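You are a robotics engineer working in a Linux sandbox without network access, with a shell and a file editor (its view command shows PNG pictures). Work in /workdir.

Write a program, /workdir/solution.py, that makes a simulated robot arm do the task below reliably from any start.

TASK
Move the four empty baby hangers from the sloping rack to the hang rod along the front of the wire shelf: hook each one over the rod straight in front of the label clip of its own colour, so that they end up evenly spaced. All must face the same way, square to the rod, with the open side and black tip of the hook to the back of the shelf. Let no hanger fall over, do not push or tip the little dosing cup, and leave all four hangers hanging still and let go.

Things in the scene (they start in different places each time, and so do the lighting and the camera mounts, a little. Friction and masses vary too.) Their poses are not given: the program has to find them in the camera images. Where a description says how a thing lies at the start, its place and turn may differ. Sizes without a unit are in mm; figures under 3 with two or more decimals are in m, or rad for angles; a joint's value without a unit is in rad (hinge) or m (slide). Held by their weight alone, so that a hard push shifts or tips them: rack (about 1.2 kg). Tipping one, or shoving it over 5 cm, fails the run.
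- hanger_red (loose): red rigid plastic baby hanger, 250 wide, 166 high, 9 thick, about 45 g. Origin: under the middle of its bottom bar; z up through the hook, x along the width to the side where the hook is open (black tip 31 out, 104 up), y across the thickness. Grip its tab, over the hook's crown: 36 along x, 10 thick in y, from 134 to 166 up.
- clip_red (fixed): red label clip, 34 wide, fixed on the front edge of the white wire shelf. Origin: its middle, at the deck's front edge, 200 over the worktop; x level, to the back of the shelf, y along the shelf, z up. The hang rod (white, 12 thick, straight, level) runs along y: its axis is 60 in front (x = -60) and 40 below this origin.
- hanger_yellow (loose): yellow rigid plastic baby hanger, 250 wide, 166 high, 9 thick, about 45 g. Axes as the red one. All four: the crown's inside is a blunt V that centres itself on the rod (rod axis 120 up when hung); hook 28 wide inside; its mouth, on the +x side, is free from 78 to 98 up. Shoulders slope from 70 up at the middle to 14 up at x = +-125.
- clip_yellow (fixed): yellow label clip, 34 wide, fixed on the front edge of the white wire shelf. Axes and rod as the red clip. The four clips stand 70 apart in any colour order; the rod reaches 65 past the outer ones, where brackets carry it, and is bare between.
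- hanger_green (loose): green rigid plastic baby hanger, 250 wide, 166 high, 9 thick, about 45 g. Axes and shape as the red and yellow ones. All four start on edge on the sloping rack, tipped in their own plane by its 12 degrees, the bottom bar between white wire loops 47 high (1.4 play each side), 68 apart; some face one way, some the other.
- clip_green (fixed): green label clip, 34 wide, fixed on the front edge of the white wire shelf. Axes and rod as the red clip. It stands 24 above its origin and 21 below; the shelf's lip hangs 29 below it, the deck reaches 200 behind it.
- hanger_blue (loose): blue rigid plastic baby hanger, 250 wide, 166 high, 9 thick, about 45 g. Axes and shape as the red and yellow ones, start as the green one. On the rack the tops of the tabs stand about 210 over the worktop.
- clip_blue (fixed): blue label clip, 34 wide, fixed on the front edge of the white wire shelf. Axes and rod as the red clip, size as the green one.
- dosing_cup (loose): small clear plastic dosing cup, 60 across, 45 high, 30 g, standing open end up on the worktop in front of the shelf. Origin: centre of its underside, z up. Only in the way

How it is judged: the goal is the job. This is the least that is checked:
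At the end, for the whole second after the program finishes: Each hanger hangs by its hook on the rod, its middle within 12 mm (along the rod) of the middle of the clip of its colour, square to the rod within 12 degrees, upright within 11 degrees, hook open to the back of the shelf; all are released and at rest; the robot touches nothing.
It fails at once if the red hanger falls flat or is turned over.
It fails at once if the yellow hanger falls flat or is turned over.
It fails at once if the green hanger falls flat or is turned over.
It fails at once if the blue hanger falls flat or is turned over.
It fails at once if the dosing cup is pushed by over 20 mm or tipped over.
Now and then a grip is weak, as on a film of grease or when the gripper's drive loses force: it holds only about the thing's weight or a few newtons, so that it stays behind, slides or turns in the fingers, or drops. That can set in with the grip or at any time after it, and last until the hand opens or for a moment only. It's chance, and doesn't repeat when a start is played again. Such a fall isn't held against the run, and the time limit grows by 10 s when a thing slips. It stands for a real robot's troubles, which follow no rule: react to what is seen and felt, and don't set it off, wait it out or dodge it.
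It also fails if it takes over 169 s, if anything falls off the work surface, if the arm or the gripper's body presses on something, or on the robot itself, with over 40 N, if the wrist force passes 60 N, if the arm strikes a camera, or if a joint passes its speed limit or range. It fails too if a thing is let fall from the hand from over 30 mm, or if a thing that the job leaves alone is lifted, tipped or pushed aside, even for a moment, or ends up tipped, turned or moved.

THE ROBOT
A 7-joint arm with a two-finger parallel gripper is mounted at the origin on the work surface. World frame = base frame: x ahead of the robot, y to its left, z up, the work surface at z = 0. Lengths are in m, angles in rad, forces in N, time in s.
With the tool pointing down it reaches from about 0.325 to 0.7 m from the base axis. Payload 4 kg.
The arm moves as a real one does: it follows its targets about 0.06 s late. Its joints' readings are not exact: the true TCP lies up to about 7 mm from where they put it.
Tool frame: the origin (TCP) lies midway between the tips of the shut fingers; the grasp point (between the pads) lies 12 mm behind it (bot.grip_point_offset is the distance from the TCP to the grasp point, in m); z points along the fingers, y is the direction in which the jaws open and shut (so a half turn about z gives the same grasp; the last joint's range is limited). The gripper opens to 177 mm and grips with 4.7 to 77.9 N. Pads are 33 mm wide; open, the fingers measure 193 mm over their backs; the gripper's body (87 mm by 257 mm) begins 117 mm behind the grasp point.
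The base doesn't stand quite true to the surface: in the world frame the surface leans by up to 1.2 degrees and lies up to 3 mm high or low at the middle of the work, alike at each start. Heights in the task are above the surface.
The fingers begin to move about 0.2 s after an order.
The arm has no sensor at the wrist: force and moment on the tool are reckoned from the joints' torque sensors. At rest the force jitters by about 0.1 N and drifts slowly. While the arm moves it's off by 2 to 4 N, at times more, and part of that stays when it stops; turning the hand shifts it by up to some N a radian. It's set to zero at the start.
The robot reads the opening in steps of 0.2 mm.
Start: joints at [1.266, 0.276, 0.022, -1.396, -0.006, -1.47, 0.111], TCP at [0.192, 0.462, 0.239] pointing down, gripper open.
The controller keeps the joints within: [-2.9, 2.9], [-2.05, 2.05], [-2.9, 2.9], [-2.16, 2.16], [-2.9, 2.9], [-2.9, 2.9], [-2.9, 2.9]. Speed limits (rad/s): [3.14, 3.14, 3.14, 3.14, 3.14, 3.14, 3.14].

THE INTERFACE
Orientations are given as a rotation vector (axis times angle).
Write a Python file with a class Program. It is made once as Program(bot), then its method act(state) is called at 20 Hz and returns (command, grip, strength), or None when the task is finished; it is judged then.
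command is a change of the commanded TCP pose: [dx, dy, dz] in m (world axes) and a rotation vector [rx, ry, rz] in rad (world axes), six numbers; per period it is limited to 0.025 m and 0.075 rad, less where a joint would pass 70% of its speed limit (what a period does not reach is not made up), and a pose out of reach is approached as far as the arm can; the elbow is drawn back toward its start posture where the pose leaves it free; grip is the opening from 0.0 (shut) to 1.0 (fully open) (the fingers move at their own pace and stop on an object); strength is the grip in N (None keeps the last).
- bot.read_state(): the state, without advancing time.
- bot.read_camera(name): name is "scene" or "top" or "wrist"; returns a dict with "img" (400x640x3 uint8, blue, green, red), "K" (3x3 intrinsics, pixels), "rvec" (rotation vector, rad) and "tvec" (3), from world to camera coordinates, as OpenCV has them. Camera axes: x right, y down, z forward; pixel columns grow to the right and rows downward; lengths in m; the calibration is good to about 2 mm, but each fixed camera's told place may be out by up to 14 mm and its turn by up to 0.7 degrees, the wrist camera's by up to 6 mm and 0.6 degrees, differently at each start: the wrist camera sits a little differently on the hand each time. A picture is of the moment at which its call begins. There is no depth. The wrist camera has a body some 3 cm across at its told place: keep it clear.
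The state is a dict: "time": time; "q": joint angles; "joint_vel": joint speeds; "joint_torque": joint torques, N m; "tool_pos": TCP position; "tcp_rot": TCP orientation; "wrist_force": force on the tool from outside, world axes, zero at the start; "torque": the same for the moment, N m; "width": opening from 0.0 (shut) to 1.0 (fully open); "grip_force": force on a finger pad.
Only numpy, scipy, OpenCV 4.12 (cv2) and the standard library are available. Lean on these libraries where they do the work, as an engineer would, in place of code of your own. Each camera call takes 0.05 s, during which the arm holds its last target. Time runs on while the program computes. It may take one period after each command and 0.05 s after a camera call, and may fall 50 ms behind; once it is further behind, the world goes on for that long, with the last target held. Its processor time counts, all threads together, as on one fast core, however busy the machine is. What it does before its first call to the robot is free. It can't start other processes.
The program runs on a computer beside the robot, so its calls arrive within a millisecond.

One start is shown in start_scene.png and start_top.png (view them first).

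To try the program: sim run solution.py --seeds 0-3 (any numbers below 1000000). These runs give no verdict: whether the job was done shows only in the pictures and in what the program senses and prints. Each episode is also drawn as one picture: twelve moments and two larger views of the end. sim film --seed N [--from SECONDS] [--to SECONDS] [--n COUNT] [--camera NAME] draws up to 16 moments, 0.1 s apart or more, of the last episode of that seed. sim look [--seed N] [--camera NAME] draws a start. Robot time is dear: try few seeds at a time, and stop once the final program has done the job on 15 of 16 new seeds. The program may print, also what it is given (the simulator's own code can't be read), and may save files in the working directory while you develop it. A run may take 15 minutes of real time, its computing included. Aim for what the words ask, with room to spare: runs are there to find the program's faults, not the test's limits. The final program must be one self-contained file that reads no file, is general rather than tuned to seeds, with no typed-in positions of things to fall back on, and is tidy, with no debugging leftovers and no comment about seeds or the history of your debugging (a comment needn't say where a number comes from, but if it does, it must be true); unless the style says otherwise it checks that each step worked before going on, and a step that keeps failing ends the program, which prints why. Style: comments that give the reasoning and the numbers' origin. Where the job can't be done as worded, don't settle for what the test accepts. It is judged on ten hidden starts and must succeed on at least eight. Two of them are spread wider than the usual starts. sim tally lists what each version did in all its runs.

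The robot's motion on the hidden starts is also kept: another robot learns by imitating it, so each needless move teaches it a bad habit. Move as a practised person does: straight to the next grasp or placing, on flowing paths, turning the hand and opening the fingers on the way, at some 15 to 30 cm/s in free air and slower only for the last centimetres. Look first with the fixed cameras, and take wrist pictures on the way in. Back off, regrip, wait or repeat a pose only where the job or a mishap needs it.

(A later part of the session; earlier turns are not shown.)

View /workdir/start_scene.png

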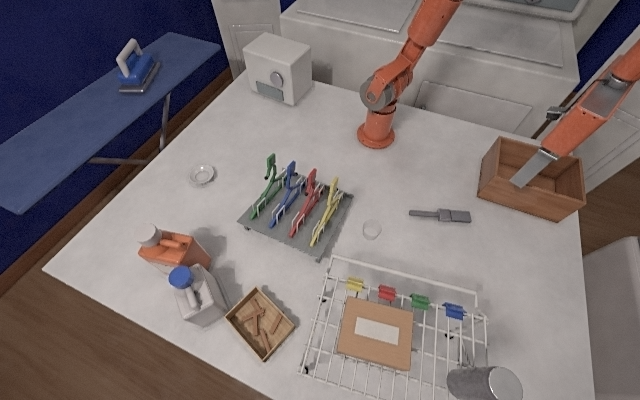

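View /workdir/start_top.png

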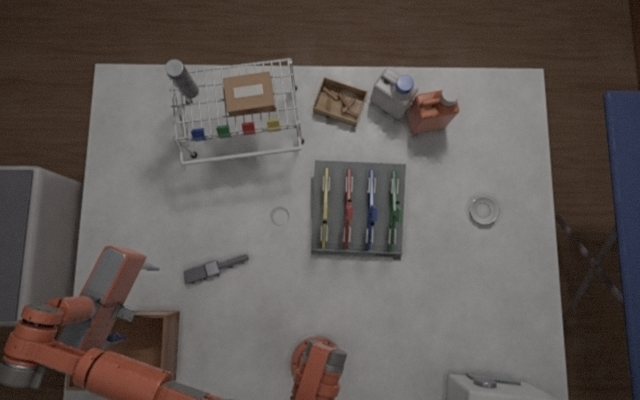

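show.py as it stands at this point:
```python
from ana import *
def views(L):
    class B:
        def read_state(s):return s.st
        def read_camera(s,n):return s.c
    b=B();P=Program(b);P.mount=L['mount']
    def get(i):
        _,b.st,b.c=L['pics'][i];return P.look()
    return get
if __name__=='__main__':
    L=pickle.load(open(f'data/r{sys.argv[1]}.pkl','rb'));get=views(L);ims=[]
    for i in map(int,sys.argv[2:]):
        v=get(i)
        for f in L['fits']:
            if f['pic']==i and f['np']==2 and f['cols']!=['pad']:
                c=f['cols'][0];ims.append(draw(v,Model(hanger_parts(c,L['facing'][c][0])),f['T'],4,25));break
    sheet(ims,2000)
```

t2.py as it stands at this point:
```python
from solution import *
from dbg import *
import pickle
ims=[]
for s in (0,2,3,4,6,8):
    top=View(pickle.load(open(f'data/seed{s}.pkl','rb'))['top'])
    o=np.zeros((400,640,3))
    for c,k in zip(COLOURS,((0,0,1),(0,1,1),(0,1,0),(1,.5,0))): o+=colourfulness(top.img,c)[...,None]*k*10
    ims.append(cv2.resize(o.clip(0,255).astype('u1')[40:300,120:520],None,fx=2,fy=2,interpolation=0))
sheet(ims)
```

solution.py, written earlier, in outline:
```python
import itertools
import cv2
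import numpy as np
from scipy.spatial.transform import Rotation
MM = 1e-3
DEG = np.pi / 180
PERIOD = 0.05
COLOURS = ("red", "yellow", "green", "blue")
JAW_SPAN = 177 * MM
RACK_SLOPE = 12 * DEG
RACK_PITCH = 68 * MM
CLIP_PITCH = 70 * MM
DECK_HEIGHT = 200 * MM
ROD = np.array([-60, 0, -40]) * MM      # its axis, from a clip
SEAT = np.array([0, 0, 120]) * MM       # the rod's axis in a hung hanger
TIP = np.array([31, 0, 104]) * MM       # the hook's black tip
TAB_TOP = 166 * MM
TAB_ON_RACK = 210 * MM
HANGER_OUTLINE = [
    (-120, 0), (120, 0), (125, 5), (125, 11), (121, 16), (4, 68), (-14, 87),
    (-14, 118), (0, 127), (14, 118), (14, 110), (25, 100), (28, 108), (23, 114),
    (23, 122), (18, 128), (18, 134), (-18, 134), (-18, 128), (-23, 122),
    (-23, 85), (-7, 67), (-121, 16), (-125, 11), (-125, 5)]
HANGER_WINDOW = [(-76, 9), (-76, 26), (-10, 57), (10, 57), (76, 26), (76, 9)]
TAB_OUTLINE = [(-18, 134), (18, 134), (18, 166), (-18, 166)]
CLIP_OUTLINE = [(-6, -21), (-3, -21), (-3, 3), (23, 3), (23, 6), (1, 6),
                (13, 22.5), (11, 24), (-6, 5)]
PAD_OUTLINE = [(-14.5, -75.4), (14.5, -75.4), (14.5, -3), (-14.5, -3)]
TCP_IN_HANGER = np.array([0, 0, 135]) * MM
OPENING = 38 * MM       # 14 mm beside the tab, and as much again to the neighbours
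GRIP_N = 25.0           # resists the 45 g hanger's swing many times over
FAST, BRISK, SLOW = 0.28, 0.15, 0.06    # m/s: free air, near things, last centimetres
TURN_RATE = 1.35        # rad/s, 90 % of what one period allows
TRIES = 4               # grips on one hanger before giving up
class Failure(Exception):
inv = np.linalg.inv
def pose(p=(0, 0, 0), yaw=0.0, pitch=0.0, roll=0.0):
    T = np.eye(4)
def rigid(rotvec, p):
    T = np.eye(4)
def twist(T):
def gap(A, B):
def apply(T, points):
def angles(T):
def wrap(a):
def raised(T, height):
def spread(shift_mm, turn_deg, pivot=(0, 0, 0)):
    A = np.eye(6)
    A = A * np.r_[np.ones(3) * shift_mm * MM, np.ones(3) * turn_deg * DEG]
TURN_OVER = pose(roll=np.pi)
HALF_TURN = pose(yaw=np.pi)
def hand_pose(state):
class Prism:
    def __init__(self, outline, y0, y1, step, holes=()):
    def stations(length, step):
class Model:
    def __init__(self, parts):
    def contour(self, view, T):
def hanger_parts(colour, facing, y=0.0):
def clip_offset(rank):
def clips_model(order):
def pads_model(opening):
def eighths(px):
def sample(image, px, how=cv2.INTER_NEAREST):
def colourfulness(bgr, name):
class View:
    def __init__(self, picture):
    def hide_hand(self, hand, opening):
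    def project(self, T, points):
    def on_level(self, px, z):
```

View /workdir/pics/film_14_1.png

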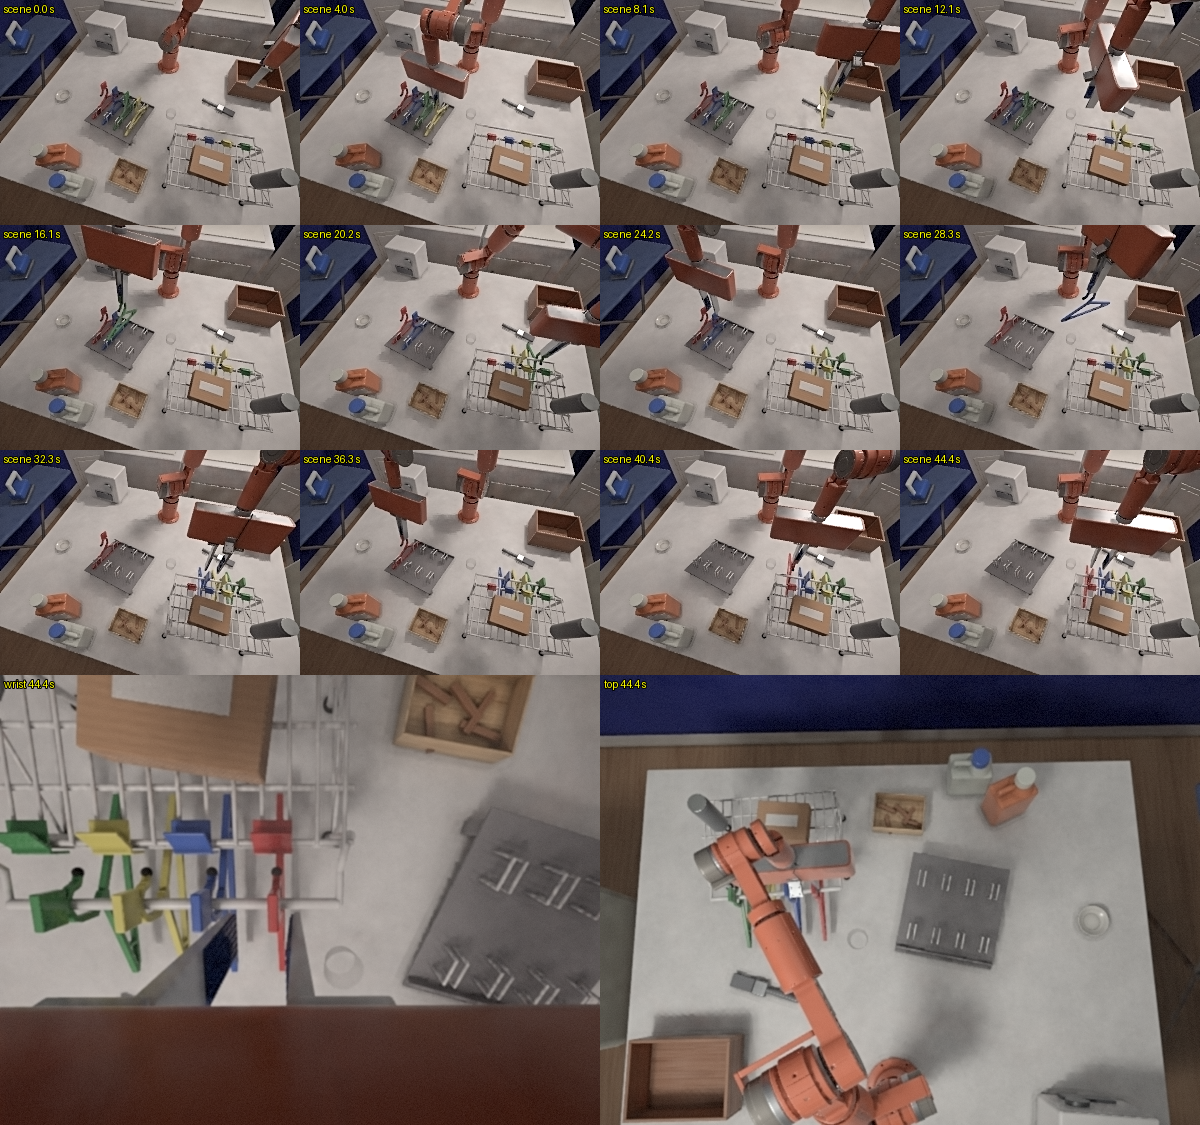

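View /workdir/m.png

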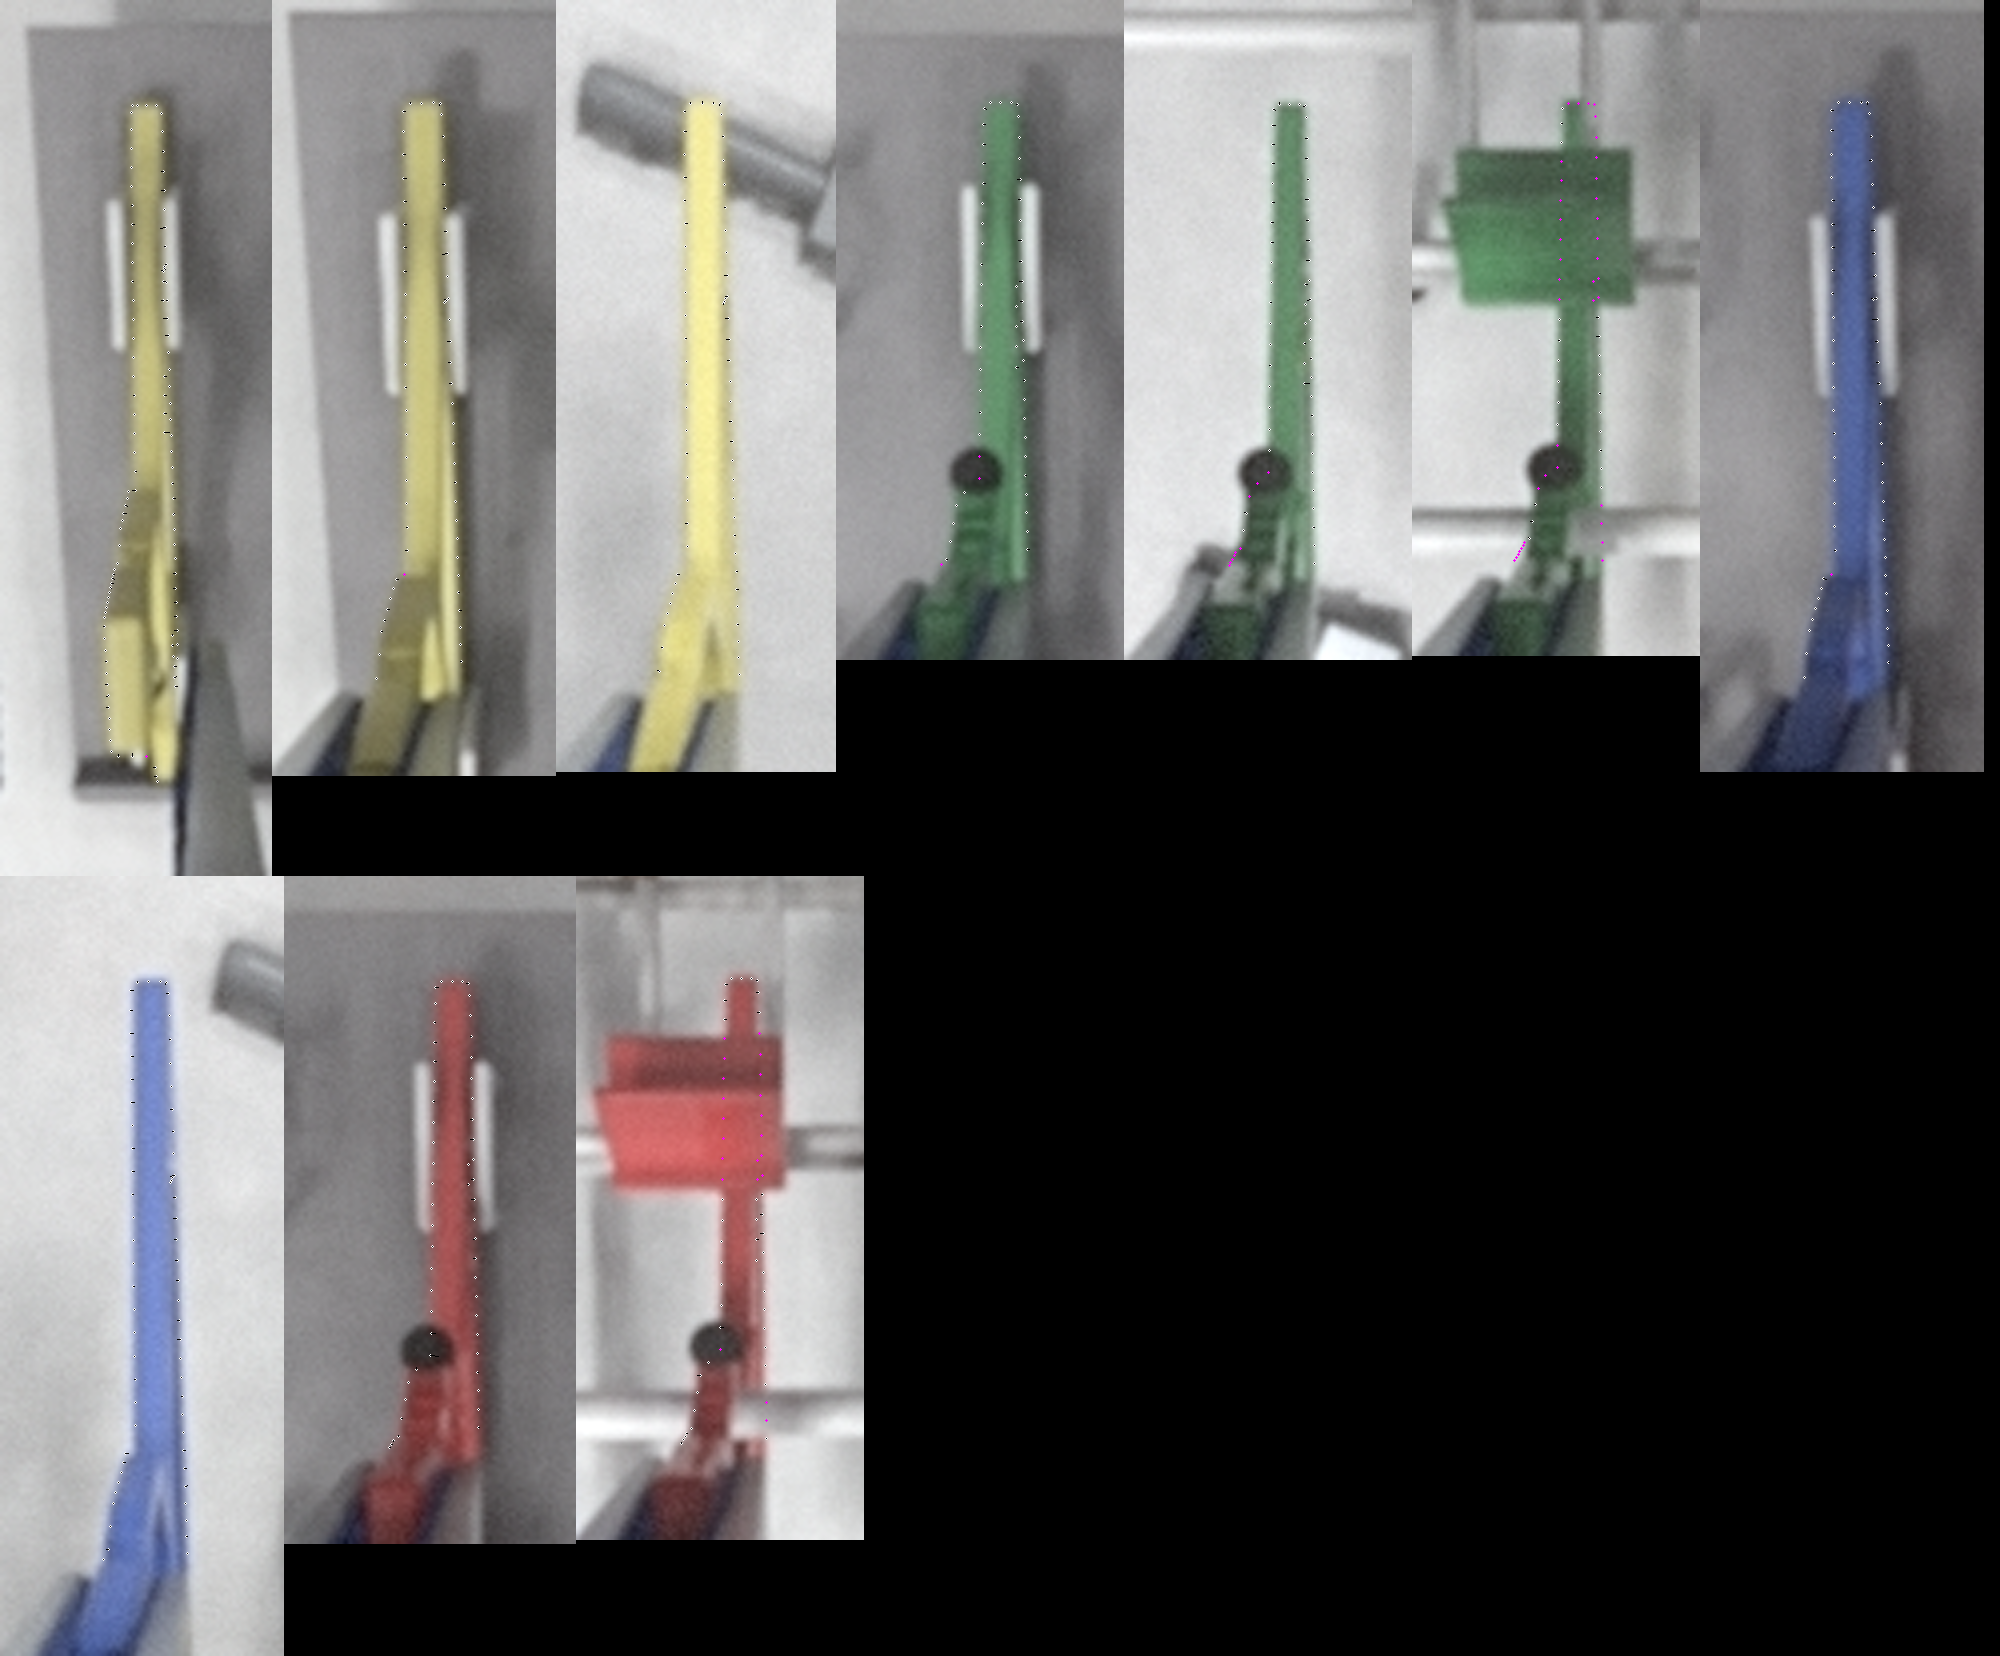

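```bash
cd /workdir; cat > t2.py <<'E'
from show import *
L=pickle.load(open('data/r1.pkl','rb'));get=views(L);ims=[]
for i,c,fc,p in((5,'yellow',-1,-12),(8,'yellow',-1,-12),(14,'green',1,0),(17,'green',1,0),(26,'blue',-1,-12),(35,'red',1,0)):
    v=get(i);f=6
    im=cv2.resize(np.clip(v.img[160:305,250:340]*1.5,0,255).astype('u1'),None,fx=f,fy=f,interpolation=cv2.INTER_CUBIC)
    T=v.hand@pose(pitch=p*DEG)@pose(-TCP_IN_HANGER)
    pts=np.array([(x,y,z) for x,z in((18,166),(-18,166),(18,134),(-125,8),(fc*31,104)) for y in(-5,5)])*MM
    for u in v.project(T,pts): cv2.circle(im,tuple(np.round((u-(250,160)+.5)*f).astype(int)),2,(255,0,255),-1)
    ims.append(im)
sheet(ims)
E
python3 t2.py
```

View /workdir/m.png

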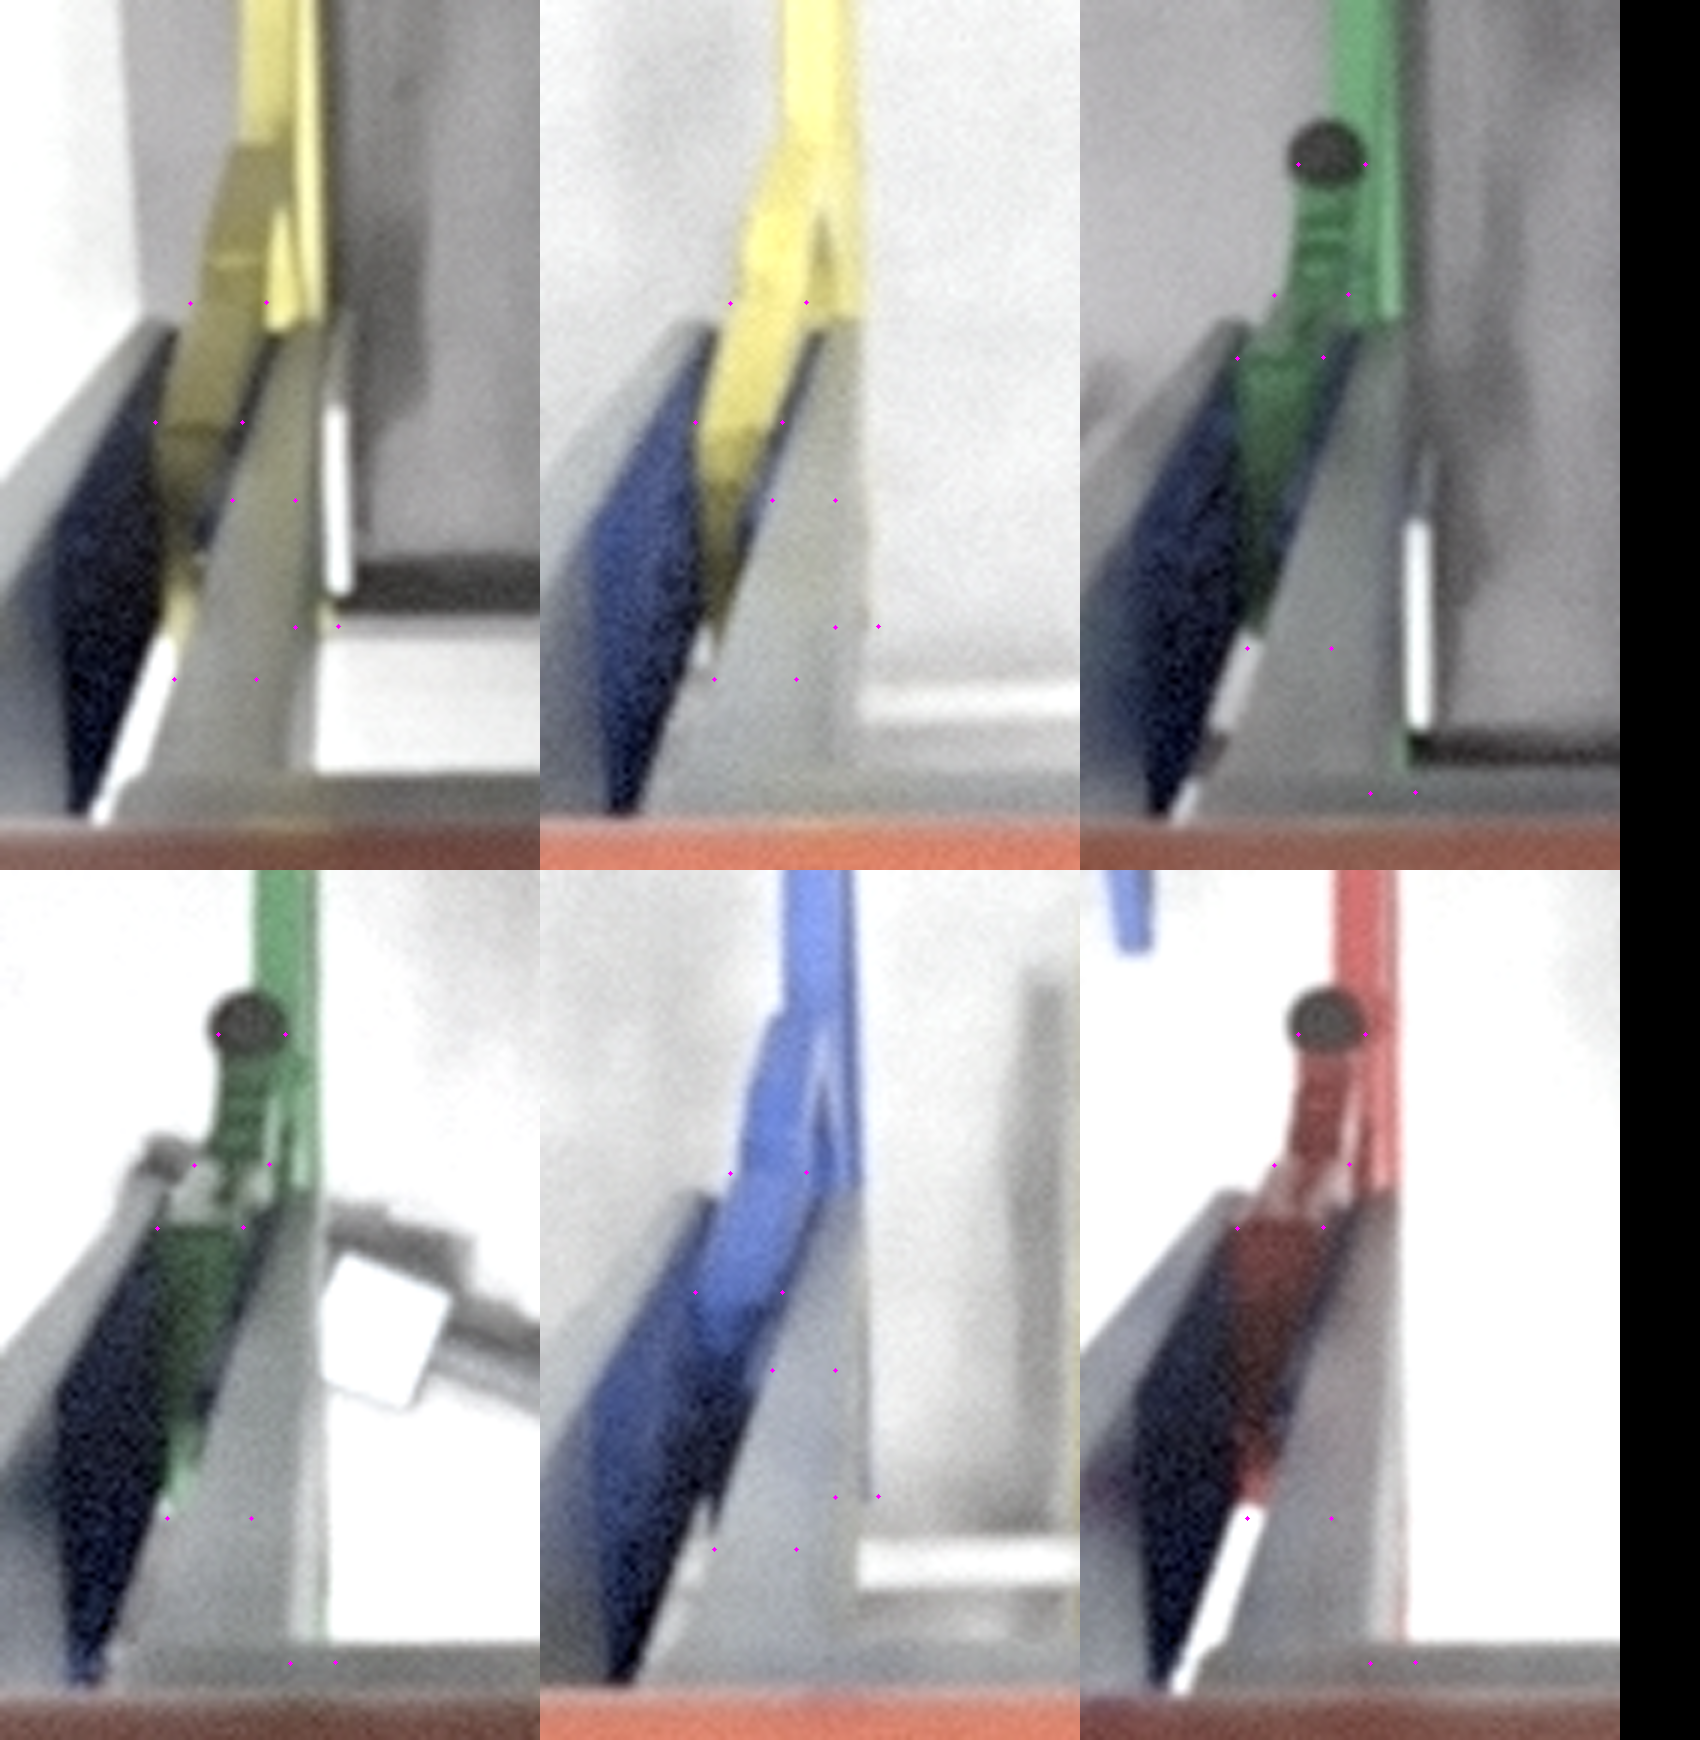

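```bash
cd /workdir; cat > t2.py <<'E'
from show import *
L=pickle.load(open('data/r1.pkl','rb'));get=views(L)
sh=[f for f in L['fits'] if f['np']==4 and len(f['cols'])==4][-1];cm=clips_model(sh['cols'])
def hide(v,model,T):
    m=np.zeros_like(v.usable)
    for p in model.prisms: cv2.fillConvexPoly(m,cv2.convexHull(eighths(v.project(T,p.sides.reshape(-1,3)))),1,shift=3)
    v.usable[cv2.dilate(m,np.ones((7,7)))>0]=0
for c,rng,p in (('yellow',range(5,11),-12),('green',range(14,20),0),('blue',range(23,29),-12),('red',range(32,38),0)):
    m=Model(hanger_parts(c,L['facing'][c][0]));held=pose(pitch=p*DEG)@pose(-TCP_IN_HANGER)
    v=get(rng[0]);T,_,s=fit(v,m,v.hand@held,spread((1,1,.2),(1,.5,1),TCP_IN_HANGER));held=inv(v.hand)@T;print(c,pr(held@pose(TCP_IN_HANGER)),s)
    for i in rng:
        v=get(i);hide(v,cm,sh['T']);o=[]
        for dz in (0,10,20):
            pri=v.hand@held@pose((0,0,dz*MM))
            T,cov,s=fit(v,m,pri,spread((4,.15,15),(.05,8,.05),TCP_IN_HANGER),reaches=(5,3,2,2,2));o+=[pr(pose(-TCP_IN_HANGER)@inv(v.hand@held)@T@pose(TCP_IN_HANGER))[[0,2,4]],round(s,2)]
        print('  ',i,*o,np.sqrt(cov[2,2])*1e3)
E
python3 t2.py
python3 - <<'E'
import pickle,numpy as np,sys
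sys.path.insert(0,'/workdir')
from solution import *
np.set_printoptions(precision=1,suppress=True,linewidth=170)
L=pickle.load(open('/workdir/data/r1.pkl','rb'))
for st,(x,g) in zip(L['st'],L['cmd']):
    t=st['time']
    if 3.2<t<5 or 9<t<11.2: print('%.2f'%t,st['tool_pos']*1e3,x[:3]*1e3,'g %.2f w %.1f f %.1f'%(g,st['width']*177,st['grip_force']),st['wrist_force'])
E
```

```text
yellow [ -0.1  -0.5  -0.    0.2 -12.    0.4] 1.0
   5 [-0.6 -0.5 -0.3] 1.0 [-1.   0.5 -0.4] 1.0 [-0.7  1.8 -0.3] 0.98 3.1888294396572006
   6 [-1.   0.5 -0.3] 1.0 [-0.9  2.  -0.2] 0.98 [-0.9  3.  -0.2] 0.98 3.14091237238442
   7 [-0.   0.3 -0.1] 0.98 [-0.1  2.  -0.1] 0.98 [-0.1  3.  -0.1] 0.98 3.2044773944903775
   8 [-0.2 -0.3 -0.2] 1.0 [-0.3  0.8 -0.1] 0.97 [-0.4  1.7 -0.2] 0.98 3.2480049433978553
   9 [-0.2  0.8 -0.1] 0.98 [-0.2  2.  -0.1] 0.98 [-0.   3.4 -0. ] 0.98 3.2138474842992606
   10 [-0.2  2.1 -0.1] 0.98 [-0.1  2.9 -0. ] 0.98 [0.  3.5 0. ] 0.98 3.215484659383065
green [ 0.1 -0.4 -0.   0.2 -0.   0.4] 0.9298245614035088
   14 [-0.1 -1.4 -0.2] 0.95 [-0.   0.1 -0.1] 0.93 [-1.4  2.1 -0.5] 0.92 3.5864173586233323
   15 [ 0.3 -2.5 -0. ] 0.95 [-1.7  0.6 -0.6] 0.93 [-1.6  1.9 -0.5] 0.93 3.6171994857617067
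   16 [-0.4 -2.3 -0. ] 0.89 [-0.3 -1.2  0.1] 0.89 [0.2 0.1 0.4] 0.88 3.9473789488613105
   17 [-0.2 -3.5 -0.2] 0.89 [ 0.  -1.7  0. ] 0.91 [-0.7 -0.8 -0.2] 0.89 4.0005303116518585
   18 [ 0.2 -5.2 -0.1] 0.72 [-0.  -4.3 -0.1] 0.7 [ 0.  -1.6  0.1] 0.67 4.374251973947513
   19 [-0. -0.  0.] 0.0 [-0. 10.  0.] 0.0 [-0. 20.  0.] 0.0 15.0
blue [ -0.   -0.4  -0.    0.2 -12.1   0.4] 1.0
   23 [-0.7 -1.2 -0.4] 1.0 [-0.6  0.  -0.3] 0.98 [-0.7  0.9 -0.4] 0.98 3.197832817918562
   24 [-1.2 -0.4 -0.5] 1.0 [-0.9  0.7 -0.4] 0.97 [-0.8  2.4 -0.3] 0.98 3.1877027935189846
   25 [-1.1  0.1 -0.6] 0.98 [-0.9  1.  -0.5] 0.98 [-1.   2.  -0.6] 0.98 3.2632208318667155
   26 [-0.8  0.9 -0.4] 0.98 [-0.8  1.6 -0.4] 0.98 [-0.7  2.4 -0.4] 0.98 3.2474124361979646
   27 [-0.5 -0.5 -0.4] 0.98 [-0.3  0.3 -0.2] 0.98 [-0.4  1.6 -0.3] 0.98 3.267600751051082
   28 [-0.   1.  -0.2] 0.98 [-0.1  2.2 -0.2] 0.98 [-0.2  2.8 -0.2] 0.98 3.2584665829194797
red [ 0.3 -0.1 -0.   0.2 -0.1  0.4] 0.9622641509433962
   32 [ 0.4 -2.2 -0.1] 0.98 [ 0.4 -1.  -0.1] 0.98 [ 0.4 -0.  -0.1] 0.98 3.339058118581736
   33 [ 0.1 -2.5 -0.1] 0.96 [ 0.2 -1.3 -0. ] 0.96 [ 0.5 -0.3  0.1] 0.96 3.203996603278545
   34 [-0.6 -4.4 -0.5] 0.98 [-0.4 -3.6 -0.4] 0.98 [-0.3 -1.4 -0.2] 0.96 3.4297805921335827
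   35 [-0.3 -3.  -0.3] 0.97 [-0.3 -2.2 -0.2] 0.96 [-0.2 -1.6 -0.1] 0.96 3.367980942564176
   36 [-0.7 -4.6 -0.6] 0.86 [-0.5 -3.5 -0.5] 0.86 [-0.4 -2.6 -0.4] 0.88 3.439826002007521
   37 [-0.4 -5.3 -0.4] 0.92 [-0.3 -3.7 -0.3] 0.92 [-0.  -2.8 -0.2] 0.92 3.555608162139784
3.21 [476.9 -60.6 209.5] [476.1 -64.2 198.8] g 0.21 w 38.0 f 0.0 [-1.5  0.4  0.1]
3.26 [476.6 -61.6 204. ] [476.  -64.3 193.9] g 0.21 w 38.0 f 0.0 [-2.1  1.2 -0.9]
3.31 [476.4 -62.6 198.8] [476.  -64.3 189.2] g 0.21 w 38.0 f 0.0 [-4.3  1.8 -0.2]
3.36 [476.2 -63.4 193.8] [476.  -64.3 184.9] g 0.21 w 38.0 f 0.0 [-3.3  2.4 -0. ]
3.41 [476.  -63.8 189.2] [476.  -64.3 181.2] g 0.21 w 38.0 f 0.0 [-2.4  1.4  0.7]
3.46 [476.  -64.1 184.9] [476.  -64.3 177.9] g 0.21 w 38.0 f 0.0 [-3.   0.7  1.2]
3.51 [476.  -64.3 181.3] [476.1 -64.3 174.9] g 0.21 w 38.0 f 0.0 [-2.   3.3 -1.7]
3.56 [476.  -64.4 178. ] [476.1 -64.3 172.4] g 0.21 w 38.0 f 0.0 [-2.1  2.4 -1. ]
3.61 [476.  -64.5 175.2] [476.1 -64.2 170.6] g 0.21 w 38.0 f 0.0 [-2.1  1.9 -1.4]
3.66 [476.  -64.5 172.8] [476.1 -64.2 169.5] g 0.00 w 38.0 f 0.0 [-3.6  1.6 -1.2]
3.71 [476.  -64.5 170.9] [476.1 -64.2 169. ] g 0.00 w 38.0 f 0.0 [-2.6  2.3 -2.3]
3.76 [475.9 -64.5 169.5] [476.1 -64.2 168.9] g 0.00 w 38.0 f 0.0 [-3.2  3.6 -3.2]
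3.81 [475.9 -64.5 168.5] [476.1 -64.2 168.9] g 0.00 w 38.0 f 0.0 [-4.   3.7 -2.3]
3.86 [475.9 -64.5 167.8] [476.1 -64.2 168.9] g 0.00 w 38.0 f 0.0 [-3.5  2.6 -1.6]
3.91 [475.9 -64.4 167.7] [476.1 -64.2 168.9] g 0.00 w 33.6 f 0.0 [-3.8  2.6 -0.5]
3.96 [476.  -64.4 168. ] [476.1 -64.2 168.9] g 0.00 w 25.7 f 0.0 [-3.6  2.3 -0.1]
4.01 [476.  -64.4 168.4] [476.1 -64.2 168.9] g 0.00 w 16.3 f 0.0 [-4.3  2.2 -0.8]
4.06 [476.1 -64.4 168.9] [476.1 -64.2 169.1] g 0.00 w 9.9 f 25.0 [-4.1  2.3 -1.5]
4.11 [476.  -64.3 169.2] [476.1 -64.2 169.9] g 0.00 w 9.9 f 25.0 [-3.   3.3 -2.8]
4.16 [476.2 -64.3 169.6] [476.1 -64.3 171.8] g 0.00 w 9.9 f 25.0 [-3.7  2.6 -2.3]
4.21 [476.6 -64.4 170.3] [476.  -64.3 175. ] g 0.00 w 9.9 f 25.0 [-2.5  1.  -3.1]
4.26 [475.5 -64.3 171.3] [476.  -64.4 179.6] g 0.00 w 9.9 f 25.0 [-2.8  0.8 -1.5]
4.31 [474.9 -64.4 174. ] [476.  -64.5 185.3] g 0.00 w 9.9 f 25.0 [-1.5  2.  -3.5]
4.36 [474.5 -64.3 178.8] [476.  -64.6 191.9] g 0.00 w 9.9 f 25.0 [-3.5  2.2 -4.5]
4.46 [475.7 -64.7 186.9] [475.9 -64.7 199.2] g 0.00 w 9.9 f 25.0 [-1.2 -0.6 -3.2]
4.51 [475.2 -64.4 191.7] [475.9 -64.8 207.1] g 0.00 w 9.9 f 25.0 [-3.1  0.6 -4.5]
4.56 [475.4 -64.5 199. ] [475.9 -64.9 215.9] g 0.00 w 9.9 f 25.0 [-2.4  2.2 -2. ]
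4.61 [475.9 -64.7 207. ] [475.9 -65.  225.8] g 0.00 w 9.9 f 25.0 [-3.7  0.9  0.5]
4.66 [476.1 -64.9 215.7] [475.9 -65.  237. ] g 0.00 w 9.9 f 25.0 [-3.5  1.8 -2.7]
4.76 [476.5 -65.2 227.9] [475.9 -65.  249.4] g 0.00 w 9.9 f 25.0 [-3.   1.3 -2.1]
4.81 [475.  -64.8 235.6] [475.9 -65.  262.8] g 0.00 w 9.9 f 25.0 [-2.4  1.9 -2.9]
4.86 [474.8 -64.6 247.8] [475.9 -64.9 276.6] g 0.00 w 9.9 f 25.0 [-2.   1.  -2.8]
4.91 [475.3 -64.8 261.3] [475.9 -64.8 290.6] g 0.00 w 9.9 f 25.0 [-3.9 -0.2 -3.1]
4.96 [476.  -64.8 275.1] [475.9 -64.7 304.5] g 0.00 w 9.9 f 25.0 [-3.   0.4 -2.3]
9.01 [469.3 339.5 227.2] [479.6 337.7 223.2] g 0.00 w 9.9 f 25.0 [ 0.9  5.7 -1.6]
9.06 [472.1 342.2 225.3] [483.5 338.  221.5] g 0.00 w 9.9 f 25.0 [-0.4  7.2  0.5]
9.11 [476.2 342.5 223.5] [487.  338.3 219.9] g 0.00 w 9.9 f 25.0 [-3.3  4.8  0.3]
9.16 [481.  340.9 221.8] [490.2 338.5 218.3] g 0.00 w 9.9 f 25.0 [0.2 4.7 0.9]
9.21 [485.5 339.5 220.2] [493.1 338.7 216.9] g 0.00 w 9.9 f 25.0 [-0.9  6.5  0.8]
9.26 [489.7 338.2 218.6] [495.9 339.  215.4] g 0.00 w 9.9 f 25.0 [-1.8  7.2 -0.8]
9.31 [493.6 336.9 217.1] [498.5 339.2 214. ] g 0.00 w 9.9 f 25.0 [-0.2  6.9 -0.7]
9.36 [496.6 336.5 215.8] [501.1 339.4 212.4] g 0.00 w 9.9 f 25.0 [-0.7  4.   0.3]
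9.41 [498.8 337.6 214.3] [503.6 339.6 210.8] g 0.00 w 9.9 f 25.0 [-0.5  5.4 -1.8]
9.46 [500.6 339.2 212.7] [505.9 339.8 209. ] g 0.00 w 9.9 f 25.0 [ 0.4  5.4 -0.3]
9.51 [502.3 340.5 211.1] [508.  339.8 207.3] g 0.00 w 9.9 f 25.0 [-0.3  6.2  1.4]
9.61 [504.3 341.1 208.7] [509.8 339.8 205.4] g 0.00 w 9.9 f 25.0 [-1.8  6.1  1.4]
9.66 [506.6 341.2 207.8] [511.3 339.8 203.2] g 0.00 w 9.9 f 25.0 [1.1 5.9 1.3]
9.71 [508.7 340.7 205.9] [512.6 339.8 200.9] g 0.00 w 9.9 f 25.0 [-0.2  7.6  0.4]
9.76 [510.5 340.1 203.7] [513.6 339.8 198.3] g 0.00 w 9.9 f 25.0 [-1.6  5.7  0. ]
9.81 [512.6 339.7 201.6] [514.3 339.8 195.6] g 0.00 w 9.9 f 25.0 [-2.   5.2  0.3]
9.86 [514.7 339.7 199.9] [514.7 339.8 192.7] g 0.00 w 9.9 f 25.0 [-1.   4.7 -2. ]
9.91 [516.4 339.5 197.8] [514.9 339.8 189.9] g 0.00 w 9.9 f 25.0 [-2.2  6.3  0.3]
9.96 [516.9 338.7 194.7] [515.  339.8 187.4] g 0.00 w 9.9 f 25.0 [ 0.2  3.9 -2.2]
10.01 [516.9 337.7 191.2] [515.  339.8 185.4] g 0.00 w 9.9 f 25.0 [1.4 5.  0.2]
10.06 [516.  337.9 188.1] [515.  339.8 184.2] g 0.00 w 9.9 f 25.0 [ 0.9  6.4 -0.1]
10.11 [515.1 338.7 185.7] [515.  339.8 183.6] g 0.00 w 9.9 f 25.0 [-0.5  5.2  0.4]
10.16 [514.4 339.6 184.2] [515.  339.8 183.4] g 0.00 w 9.9 f 25.0 [0.9 4.2 0.5]
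10.21 [513.8 340.4 183.5] [515.  339.8 183.4] g 0.00 w 9.9 f 25.0 [ 1.9  4.3 -1.6]
10.26 [513.3 341.2 183.3] [515.  339.8 183.4] g 0.21 w 9.9 f 25.0 [ 0.5  5.  -0.5]
10.31 [512.7 341.9 183.2] [515.  339.8 183.4] g 0.21 w 9.9 f 25.0 [ 0.2  6.5 -0.8]
10.36 [512.8 341.6 183. ] [515.  339.8 183.4] g 0.21 w 9.9 f 25.0 [ 0.8  5.5 -0.7]
10.41 [513.1 340.6 182.7] [515.  339.8 183.4] g 0.21 w 9.9 f 25.0 [0.4 4.9 0.2]
10.46 [513.4 339.8 182.5] [515.  339.8 183.4] g 0.21 w 9.9 f 25.0 [1.3 6.5 0.7]
10.51 [513.6 339.2 182.3] [515.  339.8 183.4] g 0.21 w 14.1 f 0.0 [1.5 7.5 1.1]
10.56 [513.7 338.8 182.1] [515.  339.8 183.4] g 0.21 w 22.2 f 0.0 [0.3 7.2 0. ]
10.61 [513.9 338.8 182.2] [515.  339.8 183.9] g 0.21 w 31.2 f 0.0 [ 1.5  6.7 -1.1]
10.66 [514.3 339.  182.6] [515.  339.8 186.2] g 0.21 w 35.6 f 0.0 [ 0.5  5.8 -0.4]
10.71 [515.1 339.7 183.7] [515.  339.8 191.4] g 0.21 w 37.1 f 0.0 [-0.   4.9 -1.2]
10.76 [515.5 340.2 185.9] [515.  339.8 200.2] g 0.21 w 37.6 f 0.0 [ 0.3  4.7 -2.1]
10.81 [515.3 340.  189.8] [515.  339.6 211.9] g 0.21 w 37.8 f 0.0 [ 1.   5.9 -3.3]
10.86 [515.1 339.5 197. ] [514.9 338.8 225.2] g 0.21 w 38.0 f 0.0 [ 0.9  7.4 -1.7]
10.91 [515.4 339.1 208.4] [514.5 336.8 238.6] g 0.21 w 38.0 f 0.0 [-2.2  6.3 -3.2]
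10.96 [515.7 338.4 222.1] [513.9 332.9 250.8] g 0.21 w 38.0 f 0.0 [ 0.3  5.9 -0.4]
11.01 [515.5 337.1 236.1] [512.9 326.9 261.1] g 0.21 w 38.0 f 0.0 [1.  5.4 0.3]
11.06 [514.6 334.4 248.7] [511.6 319.2 268.9] g 0.21 w 38.0 f 0.0 [-0.4  8.3  0.5]
11.16 [514.5 326.2 262. ] [510.2 310.5 274.2] g 0.21 w 38.0 f 0.0 [1.6 6.8 0.5]
```

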